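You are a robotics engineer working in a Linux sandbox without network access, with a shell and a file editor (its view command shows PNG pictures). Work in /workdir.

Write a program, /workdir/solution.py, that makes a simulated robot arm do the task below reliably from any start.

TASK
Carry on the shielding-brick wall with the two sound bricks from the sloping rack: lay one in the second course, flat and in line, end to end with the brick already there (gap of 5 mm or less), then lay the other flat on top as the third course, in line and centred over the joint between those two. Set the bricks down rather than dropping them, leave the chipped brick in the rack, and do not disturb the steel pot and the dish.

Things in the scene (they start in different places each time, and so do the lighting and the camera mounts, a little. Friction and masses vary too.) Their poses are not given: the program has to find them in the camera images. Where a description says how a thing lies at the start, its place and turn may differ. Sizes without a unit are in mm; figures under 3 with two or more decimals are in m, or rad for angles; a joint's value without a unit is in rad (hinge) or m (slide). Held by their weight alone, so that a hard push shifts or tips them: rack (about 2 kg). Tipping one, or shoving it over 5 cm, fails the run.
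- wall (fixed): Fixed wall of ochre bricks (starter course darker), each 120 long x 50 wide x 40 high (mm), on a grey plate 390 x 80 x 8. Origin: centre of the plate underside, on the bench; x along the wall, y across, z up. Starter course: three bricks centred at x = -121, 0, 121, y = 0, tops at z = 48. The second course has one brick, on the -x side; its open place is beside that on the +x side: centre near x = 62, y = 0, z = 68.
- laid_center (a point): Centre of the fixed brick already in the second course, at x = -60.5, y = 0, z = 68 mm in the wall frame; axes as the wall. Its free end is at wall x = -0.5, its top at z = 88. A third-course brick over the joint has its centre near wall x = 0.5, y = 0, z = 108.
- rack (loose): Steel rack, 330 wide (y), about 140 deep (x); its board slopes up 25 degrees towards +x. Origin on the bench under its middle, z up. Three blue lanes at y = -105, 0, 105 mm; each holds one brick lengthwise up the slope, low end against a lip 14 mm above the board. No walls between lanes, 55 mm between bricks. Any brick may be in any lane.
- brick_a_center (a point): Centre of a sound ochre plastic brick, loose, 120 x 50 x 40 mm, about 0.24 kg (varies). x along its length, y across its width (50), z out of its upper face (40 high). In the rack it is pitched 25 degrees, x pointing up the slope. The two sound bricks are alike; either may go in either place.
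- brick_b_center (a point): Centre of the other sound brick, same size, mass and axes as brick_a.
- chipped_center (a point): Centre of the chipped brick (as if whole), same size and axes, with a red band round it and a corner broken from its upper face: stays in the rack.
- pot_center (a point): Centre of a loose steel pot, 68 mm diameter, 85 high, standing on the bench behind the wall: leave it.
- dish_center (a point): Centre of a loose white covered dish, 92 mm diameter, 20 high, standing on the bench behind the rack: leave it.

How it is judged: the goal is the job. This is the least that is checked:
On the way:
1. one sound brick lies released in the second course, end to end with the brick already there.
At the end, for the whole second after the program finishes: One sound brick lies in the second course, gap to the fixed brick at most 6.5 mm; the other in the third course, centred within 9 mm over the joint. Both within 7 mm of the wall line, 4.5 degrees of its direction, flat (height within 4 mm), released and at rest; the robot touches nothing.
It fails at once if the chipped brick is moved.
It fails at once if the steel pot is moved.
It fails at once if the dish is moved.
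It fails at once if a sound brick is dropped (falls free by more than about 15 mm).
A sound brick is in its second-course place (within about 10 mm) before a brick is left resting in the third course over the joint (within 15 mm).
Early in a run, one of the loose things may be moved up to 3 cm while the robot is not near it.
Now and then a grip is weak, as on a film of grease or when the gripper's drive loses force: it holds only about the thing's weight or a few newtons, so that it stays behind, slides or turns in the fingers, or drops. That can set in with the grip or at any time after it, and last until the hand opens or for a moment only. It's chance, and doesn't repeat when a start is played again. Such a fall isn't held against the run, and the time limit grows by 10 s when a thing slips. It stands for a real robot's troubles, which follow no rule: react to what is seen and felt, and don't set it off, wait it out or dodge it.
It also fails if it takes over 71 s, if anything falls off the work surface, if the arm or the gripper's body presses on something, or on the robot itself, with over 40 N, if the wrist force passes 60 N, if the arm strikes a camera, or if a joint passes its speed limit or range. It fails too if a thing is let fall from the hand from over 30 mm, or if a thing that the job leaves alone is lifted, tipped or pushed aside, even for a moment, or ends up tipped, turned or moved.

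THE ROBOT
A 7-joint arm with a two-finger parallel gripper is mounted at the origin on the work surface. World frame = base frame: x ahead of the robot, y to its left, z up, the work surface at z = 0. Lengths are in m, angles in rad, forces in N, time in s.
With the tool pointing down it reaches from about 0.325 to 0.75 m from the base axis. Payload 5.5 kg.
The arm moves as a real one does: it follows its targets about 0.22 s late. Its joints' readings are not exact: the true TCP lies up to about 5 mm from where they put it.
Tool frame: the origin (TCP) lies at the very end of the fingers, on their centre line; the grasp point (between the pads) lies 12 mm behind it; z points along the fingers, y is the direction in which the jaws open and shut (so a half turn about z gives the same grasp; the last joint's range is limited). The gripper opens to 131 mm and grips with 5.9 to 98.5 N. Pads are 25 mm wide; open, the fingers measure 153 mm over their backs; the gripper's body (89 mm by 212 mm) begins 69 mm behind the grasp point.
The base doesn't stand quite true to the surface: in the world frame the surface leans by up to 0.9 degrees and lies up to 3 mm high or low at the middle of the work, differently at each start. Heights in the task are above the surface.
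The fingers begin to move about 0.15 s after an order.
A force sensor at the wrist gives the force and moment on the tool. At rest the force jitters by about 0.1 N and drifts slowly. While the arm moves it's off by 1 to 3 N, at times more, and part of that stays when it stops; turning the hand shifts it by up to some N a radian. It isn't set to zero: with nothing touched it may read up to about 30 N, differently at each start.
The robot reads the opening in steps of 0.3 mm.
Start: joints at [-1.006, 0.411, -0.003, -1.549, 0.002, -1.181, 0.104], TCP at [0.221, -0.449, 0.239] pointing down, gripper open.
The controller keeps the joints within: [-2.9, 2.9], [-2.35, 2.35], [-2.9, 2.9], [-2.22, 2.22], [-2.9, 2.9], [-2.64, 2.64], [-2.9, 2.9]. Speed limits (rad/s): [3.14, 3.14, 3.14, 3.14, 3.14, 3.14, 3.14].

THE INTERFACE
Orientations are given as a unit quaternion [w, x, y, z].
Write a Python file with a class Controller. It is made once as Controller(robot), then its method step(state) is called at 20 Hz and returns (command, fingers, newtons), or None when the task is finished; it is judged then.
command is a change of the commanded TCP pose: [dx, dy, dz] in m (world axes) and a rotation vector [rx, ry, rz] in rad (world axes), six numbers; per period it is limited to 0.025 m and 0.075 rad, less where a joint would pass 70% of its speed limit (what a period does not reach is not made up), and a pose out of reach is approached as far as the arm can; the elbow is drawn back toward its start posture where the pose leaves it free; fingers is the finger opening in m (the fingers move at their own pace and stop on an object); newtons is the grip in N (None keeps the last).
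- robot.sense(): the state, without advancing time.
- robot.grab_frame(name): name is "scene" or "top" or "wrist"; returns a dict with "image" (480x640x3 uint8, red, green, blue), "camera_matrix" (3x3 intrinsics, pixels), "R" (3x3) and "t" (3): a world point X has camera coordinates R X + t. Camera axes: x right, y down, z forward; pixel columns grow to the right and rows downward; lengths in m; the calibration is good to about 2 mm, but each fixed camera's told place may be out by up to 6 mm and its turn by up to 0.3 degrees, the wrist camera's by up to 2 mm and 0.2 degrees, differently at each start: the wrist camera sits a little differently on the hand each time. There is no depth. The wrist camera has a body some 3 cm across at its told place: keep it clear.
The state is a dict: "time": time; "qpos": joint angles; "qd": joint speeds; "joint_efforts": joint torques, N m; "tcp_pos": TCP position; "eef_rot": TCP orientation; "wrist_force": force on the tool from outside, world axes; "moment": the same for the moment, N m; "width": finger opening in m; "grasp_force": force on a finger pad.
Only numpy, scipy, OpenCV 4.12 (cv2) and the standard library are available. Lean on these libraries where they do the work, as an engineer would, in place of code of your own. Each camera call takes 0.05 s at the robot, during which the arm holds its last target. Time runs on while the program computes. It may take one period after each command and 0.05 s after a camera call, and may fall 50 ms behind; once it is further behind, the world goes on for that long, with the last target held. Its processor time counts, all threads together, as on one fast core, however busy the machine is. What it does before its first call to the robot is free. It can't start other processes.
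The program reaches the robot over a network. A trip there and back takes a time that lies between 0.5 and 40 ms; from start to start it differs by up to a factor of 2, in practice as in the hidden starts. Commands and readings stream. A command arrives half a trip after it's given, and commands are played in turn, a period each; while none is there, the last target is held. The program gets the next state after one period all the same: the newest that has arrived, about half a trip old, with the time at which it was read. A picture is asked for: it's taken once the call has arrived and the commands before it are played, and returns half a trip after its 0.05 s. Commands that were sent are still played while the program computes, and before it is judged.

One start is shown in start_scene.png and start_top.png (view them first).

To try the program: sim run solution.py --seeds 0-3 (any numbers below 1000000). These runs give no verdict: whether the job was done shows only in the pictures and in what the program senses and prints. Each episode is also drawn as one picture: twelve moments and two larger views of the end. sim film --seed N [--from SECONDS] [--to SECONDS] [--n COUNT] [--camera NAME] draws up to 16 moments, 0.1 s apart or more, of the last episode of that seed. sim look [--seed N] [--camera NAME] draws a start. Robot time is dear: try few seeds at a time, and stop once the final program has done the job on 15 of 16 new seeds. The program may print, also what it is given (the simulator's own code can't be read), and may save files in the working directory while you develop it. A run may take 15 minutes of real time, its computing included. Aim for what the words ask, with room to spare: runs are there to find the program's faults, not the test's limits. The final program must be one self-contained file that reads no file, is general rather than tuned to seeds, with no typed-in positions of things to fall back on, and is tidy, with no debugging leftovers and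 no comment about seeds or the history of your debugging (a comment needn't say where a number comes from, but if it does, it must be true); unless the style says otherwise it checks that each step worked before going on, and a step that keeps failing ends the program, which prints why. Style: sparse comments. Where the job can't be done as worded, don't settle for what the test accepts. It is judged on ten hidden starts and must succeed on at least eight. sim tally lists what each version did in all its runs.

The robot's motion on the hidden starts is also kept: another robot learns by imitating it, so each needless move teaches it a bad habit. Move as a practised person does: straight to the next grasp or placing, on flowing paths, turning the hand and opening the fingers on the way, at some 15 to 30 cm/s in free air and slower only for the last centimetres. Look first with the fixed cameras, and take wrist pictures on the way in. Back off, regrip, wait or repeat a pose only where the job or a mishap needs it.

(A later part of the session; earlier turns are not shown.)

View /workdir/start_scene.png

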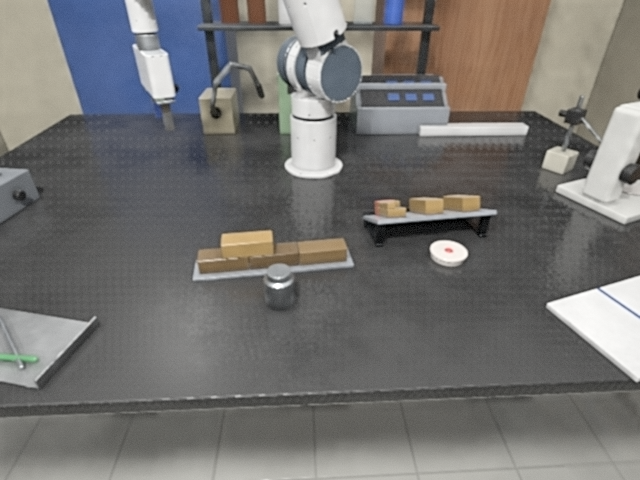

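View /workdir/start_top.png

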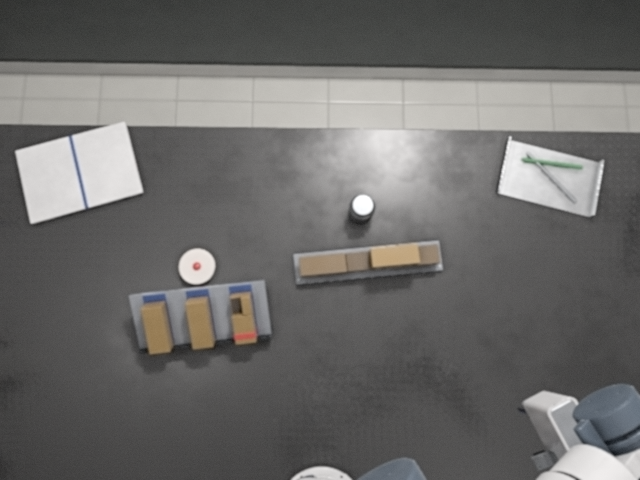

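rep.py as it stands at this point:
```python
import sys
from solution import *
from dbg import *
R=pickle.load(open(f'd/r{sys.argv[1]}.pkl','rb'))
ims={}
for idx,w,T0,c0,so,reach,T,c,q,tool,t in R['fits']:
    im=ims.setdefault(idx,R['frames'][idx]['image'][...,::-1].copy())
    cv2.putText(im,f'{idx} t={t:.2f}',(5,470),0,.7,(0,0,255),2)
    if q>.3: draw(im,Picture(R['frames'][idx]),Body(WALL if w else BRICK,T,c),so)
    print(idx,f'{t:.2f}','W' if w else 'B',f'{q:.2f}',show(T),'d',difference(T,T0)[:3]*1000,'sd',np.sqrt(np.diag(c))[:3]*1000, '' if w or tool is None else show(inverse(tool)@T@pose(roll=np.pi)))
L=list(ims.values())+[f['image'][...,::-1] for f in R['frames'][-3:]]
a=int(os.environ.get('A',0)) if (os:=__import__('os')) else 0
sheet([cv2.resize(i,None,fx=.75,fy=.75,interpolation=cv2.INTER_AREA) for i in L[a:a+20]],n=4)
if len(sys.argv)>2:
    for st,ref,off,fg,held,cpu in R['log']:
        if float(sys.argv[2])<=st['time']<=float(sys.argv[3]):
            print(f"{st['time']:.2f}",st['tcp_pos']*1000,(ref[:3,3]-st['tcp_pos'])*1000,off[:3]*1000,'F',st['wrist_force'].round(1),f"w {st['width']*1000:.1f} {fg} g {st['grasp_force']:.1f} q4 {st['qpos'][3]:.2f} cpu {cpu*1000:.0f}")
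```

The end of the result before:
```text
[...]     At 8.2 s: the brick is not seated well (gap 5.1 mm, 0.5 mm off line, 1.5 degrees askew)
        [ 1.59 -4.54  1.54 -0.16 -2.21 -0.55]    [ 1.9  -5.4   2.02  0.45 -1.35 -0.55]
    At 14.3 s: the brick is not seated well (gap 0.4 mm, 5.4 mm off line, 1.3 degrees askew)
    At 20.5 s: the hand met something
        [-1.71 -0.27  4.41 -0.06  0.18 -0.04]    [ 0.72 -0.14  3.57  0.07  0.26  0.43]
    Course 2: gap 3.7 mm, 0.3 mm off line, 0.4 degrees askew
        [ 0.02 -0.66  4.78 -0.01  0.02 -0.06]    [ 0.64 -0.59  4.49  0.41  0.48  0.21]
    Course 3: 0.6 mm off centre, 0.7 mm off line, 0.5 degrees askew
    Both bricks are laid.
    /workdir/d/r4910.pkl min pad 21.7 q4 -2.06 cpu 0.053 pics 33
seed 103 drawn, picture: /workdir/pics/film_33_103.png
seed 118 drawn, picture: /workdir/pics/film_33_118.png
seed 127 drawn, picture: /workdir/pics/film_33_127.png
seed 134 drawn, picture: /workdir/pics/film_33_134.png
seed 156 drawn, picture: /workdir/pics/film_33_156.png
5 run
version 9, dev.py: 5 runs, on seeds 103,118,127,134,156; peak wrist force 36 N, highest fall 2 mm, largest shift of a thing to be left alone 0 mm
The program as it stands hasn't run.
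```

```bash
cd /workdir; python3 rep.py 4910 | cut -c1-190; python3 rep.py 4910 4.4 7.8 | grep ' F ';python3 rep.py 4910 18.5 20 | grep ' F '
```

View /workdir/T.png

```text
1 0.00 W 0.80 [ 605.54 -280.06   -0.34   97.15   -0.04    0.04] d [-0.18 -7.07 -0.34] sd [0.33 0.66 0.98] 
2 2.50 B 1.00 [510.01  30.26  64.93  -9.65 -23.69  -0.11] d [ 5.5   8.09 -4.07] sd [0.32 0.26 1.19] [ -5.18 -44.28  95.3   -3.21  12.13   0.39]
3 3.01 B 1.00 [508.75  29.4   65.57  -9.75 -23.42  -0.05] d [-1.26 -0.86  0.64] sd [0.22 0.24 0.92] [-14.32  -4.28  68.94   0.09  11.97   0.06]
4 4.61 B 1.00 [516.6   26.84 126.71 -10.22 -23.03  -0.33] d [0.65 2.25 2.22] sd [0.21 0.25 0.95] [ 2.32 -2.32 -9.02 -0.   12.95  0.09]
5 5.86 B 0.80 [ 586.06 -173.59  163.42  -71.96   -3.52    1.8 ] d [-0.03 -0.17  0.23] sd [0.29 0.15 0.9 ] [ 2.43 -2.24 -9.28  0.01 12.9   0.09]
5 5.86 B 0.86 [ 585.96 -173.21  161.84  -71.98   -5.92    1.79] d [-0.03 -0.45  2.6 ] sd [0.3  0.19 1.06] [ 2.3  -2.22 -7.66 -0.04 15.29  0.07]
5 5.86 W 0.97 [ 608.74 -276.22   -7.84   96.63    0.09    0.41] d [ 3.2   3.83 -7.49] sd [0.26 0.7  1.32] 
6 6.26 B 0.72 [ 597.37 -203.89  155.63  -82.19   -0.05    0.13] d [ 0.04 -0.02  0.09] sd [0.32 0.22 0.95] [ 2.43 -2.28 -9.37  0.03 12.83  0.1 ]
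6 6.26 B 0.68 [ 597.36 -203.88  155.62  -82.18   -0.09    0.13] d [ 0.15 -0.88  3.98] sd [0.34 0.24 1.09] [ 2.41 -2.27 -9.36  0.01 12.88  0.1 ]
6 6.26 W 1.00 [ 608.77 -273.94  -10.06   96.65    0.01    0.62] d [ 0.02  2.29 -2.23] sd [0.19 0.79 0.95] 
7 7.07 B 0.74 [ 601.37 -205.96   78.61  -83.39   -0.01   -0.65] d [ 0.31 -0.17  0.81] sd [0.29 0.24 0.91] [  2.45  -2.56 -10.21   0.04  12.77   0.11]
7 7.07 B 0.91 [ 601.28 -205.28   81.12  -83.37    2.59   -0.72] d [ 0.38 -0.36  7.23] sd [0.24 0.22 0.81] [  1.22  -2.52 -12.51  -0.01  10.17   0.02]
7 7.07 W 0.97 [ 608.87 -273.86  -10.49   96.66   -0.03    0.54] d [ 0.11  0.08 -0.43] sd [0.17 0.75 0.72] 
8 8.22 B 0.94 [ 602.78 -212.35   61.32  -83.59    1.55   -0.1 ] d [ 0.18 -2.79 -5.45] sd [0.37 0.43 0.79] [ 5.13 -5.63  2.01  0.26  8.7   0.8 ]
9 9.22 B 0.95 [ 602.82 -211.52   60.85  -83.41    1.87   -0.61] d [ 0.04  0.83 -0.47] sd [0.29 0.72 1.46] [20.58 -0.65 82.68 -0.19 11.46 -0.62]
10 9.72 B 0.97 [ 602.63 -211.55   60.27  -83.43    2.14   -0.87] d [-0.19 -0.03 -0.58] sd [0.3  0.68 1.3 ] [21.91  2.25 68.38 -0.12 12.71 -0.79]
11 11.32 B 0.92 [ 603.91 -210.15  122.12  -83.39    1.45   -1.  ] d [2.21 1.03 0.88] sd [0.26 0.23 0.8 ] [ 0.1  -2.3  -9.75  0.04 13.71  0.03]
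12 11.93 B 0.90 [ 604.79 -201.58  153.66  -83.29    0.21   -0.64] d [0.04 0.   0.02] sd [0.23 0.2  0.73] [ 0.1  -2.34 -9.77  0.07 13.77  0.04]
12 11.93 W 0.99 [ 608.51 -273.72  -10.29   96.63   -0.07    0.52] d [-0.36  0.14  0.2 ] sd [0.2  0.82 1.08] 
13 12.32 B 0.90 [ 604.03 -200.21  146.78  -83.45   -0.7    -0.44] d [ 0.02 -0.   -0.  ] sd [0.22 0.19 0.72] [ 0.1  -2.36 -9.77  0.08 13.81  0.05]
13 12.32 W 1.00 [ 608.68 -273.96  -10.06   96.64   -0.09    0.49] d [ 0.16 -0.24  0.24] sd [0.18 0.82 1.05] 
14 13.12 B 0.67 [ 600.97 -205.44   76.    -83.39    0.16   -0.58] d [ 0.06 -0.02  0.17] sd [0.27 0.25 0.86] [ 0.09 -2.42 -9.94  0.1  13.8   0.06]
14 13.12 B 0.79 [ 601.3  -208.22   69.43  -83.22   -8.74   -0.68] d [ 0.54 -3.75 -2.53] sd [0.22 0.25 0.96] [ 4.39 -2.49 -4.23  0.03 22.69 -0.05]
14 13.12 W 1.00 [ 609.03 -273.91  -10.34   96.69   -0.1     0.51] d [ 0.35  0.04 -0.28] sd [0.24 1.69 0.67] 
15 14.33 B 0.93 [ 597.37 -215.4    59.83  -82.85   -1.24   -1.06] d [-0.81 -0.41  0.48] sd [0.36 0.78 1.08] [12.73  0.37  6.32 -0.38 24.37 -0.37]
16 15.33 B 0.99 [ 596.74 -212.4    60.28  -83.07    0.17   -2.25] d [-0.62  2.99  0.45] sd [0.27 0.55 1.18] [22.56 -0.33 81.78  0.18 14.09 -1.26]
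17 15.83 B 0.97 [ 596.2  -211.83   57.65  -83.22    0.86   -1.74] d [-0.54  0.57 -2.63] sd [0.23 0.33 0.69] [15.09 -1.46 75.68  0.13 11.46 -0.27]
18 17.43 B 0.92 [ 595.43 -214.91  123.28  -83.42    0.84   -1.88] d [ 1.72 -0.18  1.82] sd [0.3  0.25 0.93] [  0.19  -1.63 -10.33   0.03  12.87   0.09]
19 18.04 B 0.92 [ 602.65 -203.92  155.86  -83.24    0.84   -0.75] d [ 0.36 -0.2   0.94] sd [0.27 0.23 0.85] [  0.2   -1.95 -11.31   0.03  12.74   0.13]
19 18.04 W 1.00 [ 608.77 -273.49  -10.16   96.68   -0.13    0.49] d [-0.26  0.43  0.18] sd [0.19 0.82 1.1 ] 
20 18.44 B 0.92 [ 604.27 -201.67  149.46  -83.38    0.35   -0.26] d [ 0.17 -0.12  0.55] sd [0.23 0.21 0.78] [  0.22  -2.1  -11.87   0.03  12.65   0.17]
20 18.44 W 1.00 [ 608.72 -273.68  -10.06   96.69   -0.17    0.53] d [-0.05 -0.19  0.1 ] sd [0.17 0.82 1.02] 
21 19.24 B 0.56 [ 601.07 -206.37   76.45  -83.35    0.2    -0.62] d [ 0.13 -0.84  0.13] sd [0.25 0.26 1.1 ] [  1.01  -2.14 -12.19   0.02  12.7    0.16]
21 19.24 B 0.89 [ 601.29 -207.45   80.15  -83.53   12.96   -0.63] d [ 0.51 -2.8   7.72] sd [0.27 0.66 1.69] [  1.27  -2.18 -16.03   0.02  -0.05   0.17]
21 19.24 W 0.99 [ 608.93 -273.42  -10.26   96.72   -0.21    0.5 ] d [ 0.21  0.26 -0.2 ] sd [0.15 0.76 0.67] 
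22 20.79 B 0.67 [ 600.37 -213.87  181.27  -83.95   10.37   -0.82] d [ 0.12 -0.89 -2.39] sd [0.32 0.65 1.41] [  2.57  -2.24 -13.84   0.03  -0.21   0.16]
22 20.79 B 0.80 [ 599.96 -211.39  176.    -83.9     4.88   -0.79] d [-0.14  0.89 -3.73] sd [0.29 0.23 1.01] [ 1.03 -2.19 -8.2   0.07  5.28  0.2 ]
23 21.40 B 0.90 [ 602.25 -201.79  154.87  -83.45   -1.54   -0.47] d [0.09 0.03 0.06] sd [0.22 0.14 0.84] [ 1.01 -2.29 -8.27  0.11  5.42  0.22]
23 21.40 W 1.00 [ 608.67 -274.31  -10.06   96.72   -0.16    0.59] d [-0.26 -0.89  0.2 ] sd [0.16 0.75 1.  ] 
24 21.80 B 0.88 [ 602.93 -200.95  143.41  -83.3    -4.65   -0.19] d [ 0.02  0.04 -0.04] sd [0.21 0.13 0.81] [ 0.98 -2.31 -8.23  0.12  5.57  0.24]
24 21.80 W 0.97 [ 608.77 -275.83  -10.32   96.67   -0.04    0.62] d [ 0.1  -1.52 -0.26] sd [0.14 0.48 1.08] 
25 22.60 B 0.94 [ 602.72 -206.74   77.2   -83.26    0.36   -0.58] d [-0.06  0.3   0.3 ] sd [0.22 0.23 0.84] [ 0.64 -2.28 -8.5   0.12  5.22  0.24]
25 22.60 W 0.99 [ 608.5  -274.38  -11.1    96.59    0.      0.54] d [-0.27  1.45 -0.78] sd [0.18 0.71 0.85] 
26 23.90 B 0.96 [ 602.07 -213.94   60.46  -83.35    0.26   -0.11] d [ 0.4  -2.4  -0.84] sd [0.34 0.41 0.79] [ 2.05 -6.82  2.53  0.11  4.97  1.26]
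27 25.96 B 1.00 [542.25 236.56  65.71  -9.21 -23.92   0.16] d [-1.11 -0.71  0.14] sd [0.29 0.35 1.55] [-27.92 -21.62  80.69  -5.48  12.99   0.01]
28 26.46 B 1.00 [542.1  235.65  66.67  -9.76 -23.56   0.53] d [-0.15 -0.91  0.96] sd [0.25 0.28 1.49] [-16.39  -0.71  64.77   0.38  12.03   0.48]
29 28.06 B 1.00 [551.13 231.08 128.7  -10.23 -23.68   0.27] d [0.81 2.4  3.14] sd [0.21 0.28 0.87] [  2.69  -2.52 -11.51   0.09  13.29   0.09]
30 29.91 B 0.83 [ 607.35 -223.2   154.29  -76.28   -2.31    1.1 ] d [-0.11 -0.04 -0.37] sd [0.23 0.14 0.58] [  2.77  -2.4  -11.16   0.15  13.27   0.11]
30 29.91 W 0.82 [ 608.87 -274.76  -11.17   96.6    -0.02    0.52] d [ 0.37 -0.38 -0.06] sd [0.18 0.75 1.02] 
31 30.72 B 0.78 [ 609.84 -273.17  115.62  -83.42    0.15   -0.6 ] d [ 0.05 -0.01  0.08] sd [0.29 0.2  0.72] [  2.77  -2.44 -11.24   0.17  13.12   0.12]
31 30.72 B 0.82 [ 609.85 -273.19  115.78  -83.43    0.33   -0.6 ] d [ 0.21 -0.94  4.13] sd [0.3  0.22 0.89] [  2.75  -2.44 -11.4    0.17  12.94   0.13]
31 30.72 W 1.00 [ 609.91 -274.63  -11.18   96.7    -0.05    0.58] d [ 1.03  0.12 -0.01] sd [0.26 1.64 0.92] 
32 32.02 B 0.83 [ 610.38 -273.95  101.32  -82.9     0.53   -0.37] d [ 0.14 -0.6  -0.29] sd [0.3  0.29 1.24] [ 7.67 -4.56 -0.34 -0.22 12.83  0.62]
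4.41 [512.56  28.24  78.  ] [ 5.32 -1.89 53.3 ] [ 0.15  0.62 -1.58] F [-32.8 -30.9  -4.6] w 50.0 0.0 g 29.9 q4 -1.94 cpu 0
4.46 [513.24  27.63  86.84] [ 5.3  -3.26 53.48] [ 0.14  0.62 -1.59] F [-33.6 -31.2  -4.9] w 50.0 0.0 g 29.9 q4 -1.93 cpu 0
4.51 [513.9   26.84  96.79] [ 5.68 -5.5  50.49] [ 0.14  0.62 -1.59] F [-33.1 -31.3  -3.5] w 50.0 0.0 g 29.9 q4 -1.92 cpu 0
4.56 [514.64  25.92 107.18] [ 6.36 -8.78 44.85] [ 0.13  0.61 -1.59] F [-33.5 -30.3  -3.8] w 50.0 0.0 g 29.9 q4 -1.91 cpu 0
4.61 [515.49  24.63 117.44] [  8.04 -14.94  37.79] [ 0.13  0.61 -1.59] F [-33.9 -31.6  -4.4] w 50.0 0.0 g 29.9 q4 -1.90 cpu 15
4.71 [517.7   20.46 134.93] [  9.05 -20.22  20.93] [ 0.12  0.61 -1.6 ] F [-32.6 -31.7  -2.9] w 50.0 0.0 g 29.9 q4 -1.87 cpu 1
4.76 [518.48  18.1  140.97] [ 12.05 -29.02  14.77] [ 0.12  0.61 -1.6 ] F [-33.6 -31.4  -3.4] w 50.0 0.0 g 29.9 q4 -1.85 cpu 0
4.81 [519.07  15.38 145.42] [ 14.56 -35.46  10.21] [ 0.1   0.61 -1.6 ] F [-33.7 -31.2  -3.4] w 50.0 0.0 g 29.9 q4 -1.84 cpu 0
4.86 [520.51  10.83 149.09] [ 16.36 -40.42   6.42] [ 0.08  0.6  -1.59] F [-33.6 -29.9  -4.2] w 50.0 0.0 g 29.9 q4 -1.82 cpu 0
4.91 [523.44   4.33 153.45] [ 16.69 -43.51   1.94] [ 0.08  0.6  -1.58] F [-35.  -30.7  -3.2] w 50.0 0.0 g 29.9 q4 -1.80 cpu 0
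4.96 [527.51  -3.42 156.59] [ 15.87 -45.35  -1.3 ] [ 0.08  0.6  -1.57] F [-31.8 -31.1  -2.1] w 50.0 0.0 g 29.9 q4 -1.77 cpu 1
5.01 [530.32 -11.81 157.41] [ 16.31 -46.54  -2.24] [ 0.07  0.6  -1.56] F [-33.8 -30.8  -3.7] w 50.0 0.0 g 29.9 q4 -1.74 cpu 0
5.06 [532.94 -20.84 157.71] [ 16.95 -47.1   -2.66] [ 0.07  0.6  -1.55] F [-33.8 -31.5  -4.3] w 50.0 0.0 g 29.9 q4 -1.71 cpu 0
5.11 [535.83 -30.2  157.75] [ 17.31 -47.33  -2.81] [ 0.07  0.59 -1.54] F [-34.5 -31.1  -4.8] w 50.0 0.0 g 29.9 q4 -1.68 cpu 0
5.16 [538.79 -39.77 157.69] [ 17.61 -47.35  -2.87] [ 0.07  0.59 -1.53] F [-34.6 -31.6  -4.3] w 50.0 0.0 g 29.9 q4 -1.65 cpu 0
5.21 [541.89 -49.38 157.67] [ 17.77 -47.32  -2.97] [ 0.07  0.58 -1.53] F [-34.2 -31.7  -4.3] w 50.0 0.0 g 29.9 q4 -1.62 cpu 0
5.26 [545.1  -58.73 157.54] [ 17.81 -47.56  -2.95] [ 0.07  0.57 -1.52] F [-34.1 -31.7  -4.3] w 50.0 0.0 g 29.9 q4 -1.58 cpu 0
5.31 [548.33 -68.03 157.37] [ 17.84 -47.84  -2.9 ] [ 0.07  0.57 -1.52] F [-33.5 -31.1  -4.2] w 50.0 0.0 g 29.9 q4 -1.55 cpu 0
5.36 [551.57 -77.46 157.21] [ 17.85 -48.    -2.85] [ 0.07  0.56 -1.51] F [-33.8 -31.4  -3.5] w 50.0 0.0 g 29.9 q4 -1.51 cpu 0
5.41 [554.81 -86.93 157.02] [ 17.87 -48.12  -2.78] [ 0.06  0.56 -1.51] F [-33.4 -30.9  -3.8] w 50.0 0.0 g 29.9 q4 -1.48 cpu 0
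5.46 [558.06 -96.4  156.83] [ 17.87 -48.24  -2.7 ] [ 0.06  0.55 -1.5 ] F [-33.7 -31.9  -4.4] w 50.0 0.0 g 29.9 q4 -1.44 cpu 0
5.51 [ 561.32 -105.87  156.63] [ 17.85 -48.32  -2.62] [ 0.06  0.55 -1.5 ] F [-33.8 -32.6  -4.3] w 50.0 0.0 g 29.9 q4 -1.41 cpu 0
5.56 [ 564.59 -115.34  156.41] [ 17.72 -48.11  -2.51] [ 0.06  0.54 -1.49] F [-34.  -32.4  -4.3] w 50.0 0.0 g 29.9 q4 -1.37 cpu 0
5.61 [ 567.87 -124.82  156.19] [ 17.39 -47.28  -2.4 ] [ 0.06  0.54 -1.49] F [-33.7 -30.9  -4. ] w 50.0 0.0 g 29.9 q4 -1.33 cpu 0
5.66 [ 571.15 -134.3   155.96] [ 16.75 -45.6   -2.26] [ 0.06  0.53 -1.49] F [-34.4 -31.9  -3.6] w 50.0 0.0 g 29.9 q4 -1.30 cpu 0
5.71 [ 574.38 -143.76  155.69] [ 15.82 -42.91  -2.07] [ 0.06  0.53 -1.48] F [-34.4 -32.1  -3.9] w 50.0 0.0 g 29.9 q4 -1.26 cpu 0
5.76 [ 577.48 -153.08  155.37] [ 14.63 -39.22  -1.82] [ 0.06  0.52 -1.48] F [-34.2 -33.4  -4.3] w 50.0 0.0 g 29.9 q4 -1.22 cpu 0
5.81 [ 580.36 -162.07  155.  ] [ 13.26 -34.66  -1.5 ] [ 0.06  0.52 -1.48] F [-34.9 -32.8  -3.9] w 50.0 0.0 g 29.9 q4 -1.18 cpu 0
5.86 [ 582.96 -170.49  154.6 ] [ 12.06 -30.32  -1.35] [ 0.05  0.51 -1.48] F [-33.6 -32.5  -3.5] w 50.0 0.0 g 29.9 q4 -1.15 cpu 45
5.96 [ 587.14 -184.92  153.7 ] [  8.7  -18.01  -1.76] [ 0.05  0.5  -1.48] F [-33.3 -33.1  -4.3] w 50.0 0.0 g 29.9 q4 -1.09 cpu 0
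6.01 [ 588.29 -190.24  153.28] [  7.98 -13.22  -4.36] [ 0.04  0.49 -1.48] F [-34.4 -32.1  -4.7] w 50.0 0.0 g 29.9 q4 -1.07 cpu 0
6.06 [ 589.68 -194.06  153.22] [ 6.8  -9.12 -7.84] [ 0.01  0.46 -1.48] F [-33.9 -31.4  -4.7] w 50.0 0.0 g 29.9 q4 -1.05 cpu 0
6.11 [ 591.17 -197.2   152.91] [  5.51  -5.47 -12.12] [-0.02  0.44 -1.48] F [-33.6 -32.   -3.9] w 50.0 0.0 g 29.9 q4 -1.04 cpu 0
6.16 [ 592.49 -199.53  151.9 ] [  4.44  -2.55 -16.52] [-0.05  0.4  -1.48] F [-34.1 -33.1  -3.6] w 50.0 0.0 g 29.9 q4 -1.03 cpu 0
6.21 [ 593.72 -200.44  150.07] [  3.47  -0.99 -20.58] [-0.07  0.38 -1.48] F [-34.1 -32.8  -3.9] w 50.0 0.0 g 29.9 q4 -1.02 cpu 0
6.26 [ 594.53 -199.97  147.52] [  3.05  -0.7  -26.05] [-0.08  0.39 -1.47] F [-33.6 -32.2  -3.9] w 50.0 0.0 g 29.9 q4 -1.02 cpu 53
6.37 [ 596.63 -200.11  140.48] [  1.41  -0.28 -27.17] [-0.08  0.39 -1.45] F [-33.4 -31.5  -5.1] w 50.0 0.0 g 29.9 q4 -1.02 cpu 0
6.42 [ 598.08 -200.8   137.53] [  0.45   0.11 -32.44] [-0.07  0.39 -1.41] F [-34.3 -31.5  -3.8] w 50.0 0.0 g 29.9 q4 -1.02 cpu 0
6.47 [ 598.58 -201.1   133.64] [  0.24   0.02 -34.54] [-0.04  0.39 -1.35] F [-34.3 -31.6  -3.5] w 50.0 0.0 g 29.9 q4 -1.03 cpu 1
6.52 [ 598.66 -200.98  128.1 ] [  0.35  -0.43 -34.7 ] [-0.03  0.39 -1.32] F [-34.5 -31.8  -3.4] w 50.0 0.0 g 29.9 q4 -1.03 cpu 1
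6.57 [ 598.6  -200.64  121.37] [  0.47  -0.94 -33.35] [-0.03  0.39 -1.3 ] F [-34.5 -31.6  -4.4] w 50.0 0.0 g 29.9 q4 -1.04 cpu 0
6.62 [ 598.44 -200.34  114.22] [  0.59  -1.28 -31.36] [-0.03  0.39 -1.3 ] F [-33.5 -31.7  -4.1] w 50.0 0.0 g 29.9 q4 -1.04 cpu 2
6.67 [ 598.33 -200.32  107.31] [  0.65  -1.3  -29.51] [-0.03  0.39 -1.3 ] F [-34.3 -31.8  -4.9] w 50.0 0.0 g 29.9 q4 -1.05 cpu 0
6.72 [ 598.32 -200.6   100.93] [  0.61  -1.03 -27.77] [-0.03  0.4  -1.3 ] F [-34.6 -31.6  -5. ] w 50.0 0.0 g 29.9 q4 -1.05 cpu 0
6.77 [ 598.37 -201.02   95.1 ] [  0.51  -0.62 -25.87] [-0.03  0.4  -1.3 ] F [-33.8 -31.5  -4.5] w 50.0 0.0 g 29.9 q4 -1.06 cpu 0
6.82 [ 598.42 -201.38   89.69] [  0.43  -0.26 -23.49] [-0.03  0.4  -1.31] F [-33.9 -32.2  -4.4] w 50.0 0.0 g 29.9 q4 -1.06 cpu 0
6.87 [ 598.44 -201.61   84.6 ] [  0.39  -0.03 -20.49] [-0.03  0.4  -1.31] F [-34.4 -31.6  -4.2] w 50.0 0.0 g 29.9 q4 -1.07 cpu 0
6.92 [ 598.4  -201.69   79.87] [  0.41   0.05 -16.96] [-0.04  0.4  -1.32] F [-34.5 -31.7  -4.1] w 50.0 0.0 g 29.9 q4 -1.07 cpu 0
6.97 [ 598.31 -201.69   75.63] [  0.5    0.05 -13.2 ] [-0.04  0.39 -1.32] F [-34.  -31.7  -4.2] w 50.0 0.0 g 29.9 q4 -1.08 cpu 0
7.02 [ 598.22 -201.67   72.04] [ 0.59  0.03 -9.69] [-0.05  0.39 -1.33] F [-34.8 -31.6  -5.5] w 50.0 0.0 g 29.9 q4 -1.08 cpu 0
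7.07 [ 598.17 -201.66   69.22] [ 0.66 -0.23 -7.25] [-0.07  0.39 -1.34] F [-34.1 -31.5  -5.4] w 50.0 0.0 g 29.9 q4 -1.08 cpu 40
7.17 [ 598.26 -201.74   65.89] [ 0.66 -1.48 -5.98] [-0.08  0.39 -1.34] F [-34.7 -32.3  -4.7] w 50.0 0.0 g 29.9 q4 -1.09 cpu 0
7.22 [ 598.42 -201.86   65.09] [ 0.67 -3.78 -8.93] [-0.1   0.38 -1.31] F [-34.5 -32.1  -4.6] w 50.0 0.0 g 29.9 q4 -1.09 cpu 0
7.27 [ 598.65 -202.21   64.45] [  0.57  -5.33 -11.22] [-0.11  0.35 -1.27] F [-34.4 -31.3  -4. ] w 50.0 0.0 g 29.9 q4 -1.09 cpu 0
7.32 [ 598.96 -203.07   63.46] [  0.36  -5.82 -12.33] [-0.1   0.3  -1.24] F [-34.4 -31.5  -3.8] w 50.0 0.0 g 29.9 q4 -1.09 cpu 0
7.37 [ 599.25 -204.37   61.78] [  0.11  -5.16 -11.72] [-0.09  0.27 -1.21] F [-34.2 -31.3  -3.6] w 50.0 0.0 g 29.9 q4 -1.10 cpu 0
7.42 [ 599.31 -206.     59.46] [ 0.06 -3.64 -9.87] [-0.09  0.27 -1.21] F [-34.3 -32.2  -4.3] w 50.0 0.0 g 29.9 q4 -1.10 cpu 1
7.47 [ 599.4  -206.47   56.79] [-0.03 -3.17 -7.57] [-0.09  0.27 -1.21] F [-34.3 -32.6  -4.9] w 50.0 0.0 g 29.9 q4 -1.11 cpu 1
7.52 [ 599.58 -206.25   54.75] [-0.21 -3.39 -2.54] [-0.09  0.27 -1.21] F [-34.7 -33.2   2.7] w 50.0 0.072 g 29.9 q4 -1.12 cpu 0
7.57 [ 599.75 -206.61   53.98] [-0.37 -3.04 -1.76] [-0.09  0.27 -1.21] F [-35.4 -30.9   4.6] w 50.0 0.072 g 30.0 q4 -1.12 cpu 0
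7.62 [ 599.83 -207.1    52.94] [-0.46 -2.54 -0.72] [-0.09  0.27 -1.21] F [-34.1 -31.3   4.7] w 50.0 0.072 g 30.0 q4 -1.12 cpu 0
7.67 [ 599.83 -207.44   52.29] [-0.46 -2.2  -0.07] [-0.09  0.27 -1.21] F [-33.9 -29.5   9.4] w 50.0 0.072 g 30.0 q4 -1.12 cpu 0
7.72 [ 599.31 -208.49   51.58] [ 0.07 -1.15  0.64] [-0.09  0.27 -1.21] F [-34.5 -31.6  -1.4] w 54.9 0.072 g 0.0 q4 -1.13 cpu 0
7.77 [ 598.02 -209.26   50.5 ] [ 1.35 -0.39  1.83] [-0.09  0.27 -1.21] F [-34.7 -32.7  -2.5] w 64.2 0.072 g 0.0 q4 -1.13 cpu 0
18.54 [ 602.34 -199.55  133.86] [ -2.82   0.22 -26.14] [-0.11  0.35  0.08] F [-34.1 -32.4  -3.3] w 50.0 0.0 g 21.7 q4 -1.10 cpu 0
18.59 [ 601.8  -199.41  130.04] [ -2.46  -1.4  -29.24] [-0.09  0.34  0.14] F [-34.9 -32.3  -4.2] w 50.0 0.0 g 30.0 q4 -1.10 cpu 0
18.64 [ 601.29 -199.29  125.41] [ -2.01  -2.68 -29.81] [-0.07  0.33  0.21] F [-34.3 -31.8  -4.2] w 50.0 0.0 g 30.0 q4 -1.11 cpu 0
18.69 [ 601.   -199.19  120.01] [ -1.76  -3.63 -29.59] [-0.06  0.33  0.23] F [-34.2 -31.7  -3.7] w 50.0 0.0 g 30.0 q4 -1.11 cpu 0
18.74 [ 600.55 -199.17  113.86] [ -1.35  -4.05 -28.59] [-0.06  0.33  0.24] F [-33.2 -31.6  -5. ] w 50.0 0.0 g 30.0 q4 -1.12 cpu 1
18.79 [ 599.97 -199.37  107.51] [ -0.82  -3.9  -27.38] [-0.06  0.34  0.24] F [-34.2 -31.8  -5. ] w 50.0 0.0 g 30.0 q4 -1.12 cpu 0
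18.84 [ 599.6  -199.66  101.45] [ -0.5   -3.61 -26.36] [-0.06  0.35  0.24] F [-34.2 -32.5  -5.1] w 50.0 0.0 g 30.0 q4 -1.12 cpu 0
18.89 [ 599.56 -199.75   95.75] [ -0.5   -3.51 -25.3 ] [-0.06  0.36  0.23] F [-34.2 -32.   -4.4] w 50.0 0.0 g 30.0 q4 -1.13 cpu 0
18.94 [ 599.53 -200.16   90.29] [ -0.51  -3.09 -23.77] [-0.06  0.37  0.21] F [-34.1 -31.5  -4.2] w 50.0 0.0 g 30.0 q4 -1.13 cpu 0
18.99 [ 599.38 -200.98   85.07] [ -0.39  -2.26 -21.59] [-0.05  0.38  0.2 ] F [-33.8 -32.   -4.3] w 50.0 0.0 g 30.0 q4 -1.13 cpu 0
19.04 [ 599.13 -201.8    80.08] [ -0.16  -1.44 -18.69] [-0.06  0.39  0.19] F [-33.8 -32.5  -4.9] w 50.0 0.0 g 30.0 q4 -1.14 cpu 0
19.09 [ 598.88 -202.28   75.39] [  0.08  -0.96 -15.19] [-0.06  0.4   0.17] F [-34.2 -32.4  -4.3] w 50.0 0.0 g 30.0 q4 -1.14 cpu 0
19.14 [ 598.68 -202.47   71.18] [  0.27  -0.76 -11.46] [-0.06  0.4   0.15] F [-34.7 -32.5  -4.7] w 50.0 0.0 g 30.0 q4 -1.14 cpu 0
19.19 [ 598.51 -202.66   67.62] [ 0.45 -0.57 -7.98] [-0.07  0.41  0.12] F [-34.5 -32.2  -5.4] w 50.0 0.0 g 30.0 q4 -1.15 cpu 0
19.24 [ 598.36 -202.95   64.83] [ 0.63 -0.54 -5.6 ] [-0.08  0.41  0.08] F [-33.9 -31.9  -4.9] w 50.0 0.0 g 30.0 q4 -1.15 cpu 38
19.34 [ 598.35 -203.43   61.58] [ 0.78 -1.43 -4.53] [-0.1   0.4   0.03] F [-34.6 -31.9  -4.8] w 50.0 0.0 g 30.0 q4 -1.15 cpu 0
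19.39 [ 598.49 -203.74   60.75] [ 0.9  -3.61 -7.68] [-0.13  0.37 -0.03] F [-34.3 -31.8  -4.6] w 50.0 0.0 g 30.0 q4 -1.15 cpu 0
19.44 [ 598.69 -204.81   59.79] [ 0.92 -4.48 -9.82] [-0.15  0.26 -0.13] F [-34.1 -31.7  -3.7] w 50.0 0.0 g 30.0 q4 -1.15 cpu 0
19.49 [ 598.57 -207.37   57.1 ] [ 1.19 -3.34 -9.39] [-0.17  0.07 -0.27] F [-33.7 -34.3   1.4] w 50.0 0.0 g 30.0 q4 -1.16 cpu 0
19.54 [ 598.32 -209.26   53.73] [0.  0.  5.2] [-0.19 -0.05 -0.38] F [-36.2 -28.3  37.5] w 50.0 0.0 g 30.0 q4 -1.18 cpu 1
19.59 [ 598.33 -210.13   52.99] [-0.01  0.87  7.26] [-0.19 -0.05 -0.38] F [-40.8 -32.9  35.3] w 50.0 0.0 g 30.0 q4 -1.20 cpu 0
19.64 [ 598.83 -210.04   52.33] [-0.52  0.78 11.17] [-0.19 -0.05 -0.38] F [-37.8 -40.4  23. ] w 50.0 0.0 g 30.0 q4 -1.22 cpu 0
19.69 [ 599.94 -206.13   52.27] [-1.62 -3.13 16.89] [-0.19 -0.05 -0.38] F [-34.6 -33.1  13.9] w 50.0 0.0 g 30.0 q4 -1.23 cpu 1
19.74 [ 599.4  -205.3    52.39] [-1.09 -3.96 25.02] [-0.19 -0.05 -0.38] F [-29.8 -30.1   2.8] w 50.0 0.0 g 30.0 q4 -1.22 cpu 0
19.79 [ 596.34 -206.81   53.87] [ 1.97 -2.46 34.2 ] [-0.19 -0.05 -0.38] F [-34.4 -31.4  -5.1] w 50.0 0.0 g 30.0 q4 -1.21 cpu 0
19.84 [ 594.31 -209.47   57.1 ] [ 4.01  0.21 43.56] [-0.19 -0.05 -0.38] F [-35.5 -32.1  -4.6] w 50.0 0.0 g 30.0 q4 -1.20 cpu 0
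19.89 [ 593.54 -211.2    60.66] [ 4.78  1.94 53.71] [-0.19 -0.05 -0.38] F [-33.9 -32.7  -4.7] w 50.0 0.0 g 30.0 q4 -1.19 cpu 0
19.94 [ 592.08 -210.94   65.15] [ 6.23  1.68 62.92] [-0.19 -0.05 -0.38] F [-35.  -31.7  -6.3] w 50.0 0.0 g 30.0 q4 -1.18 cpu 0
19.99 [ 591.54 -210.36   72.84] [ 6.78  1.1  67.82] [-0.19 -0.05 -0.38] F [-35.4 -31.2  -6.6] w 50.0 0.0 g 30.0 q4 -1.17 cpu 0
```

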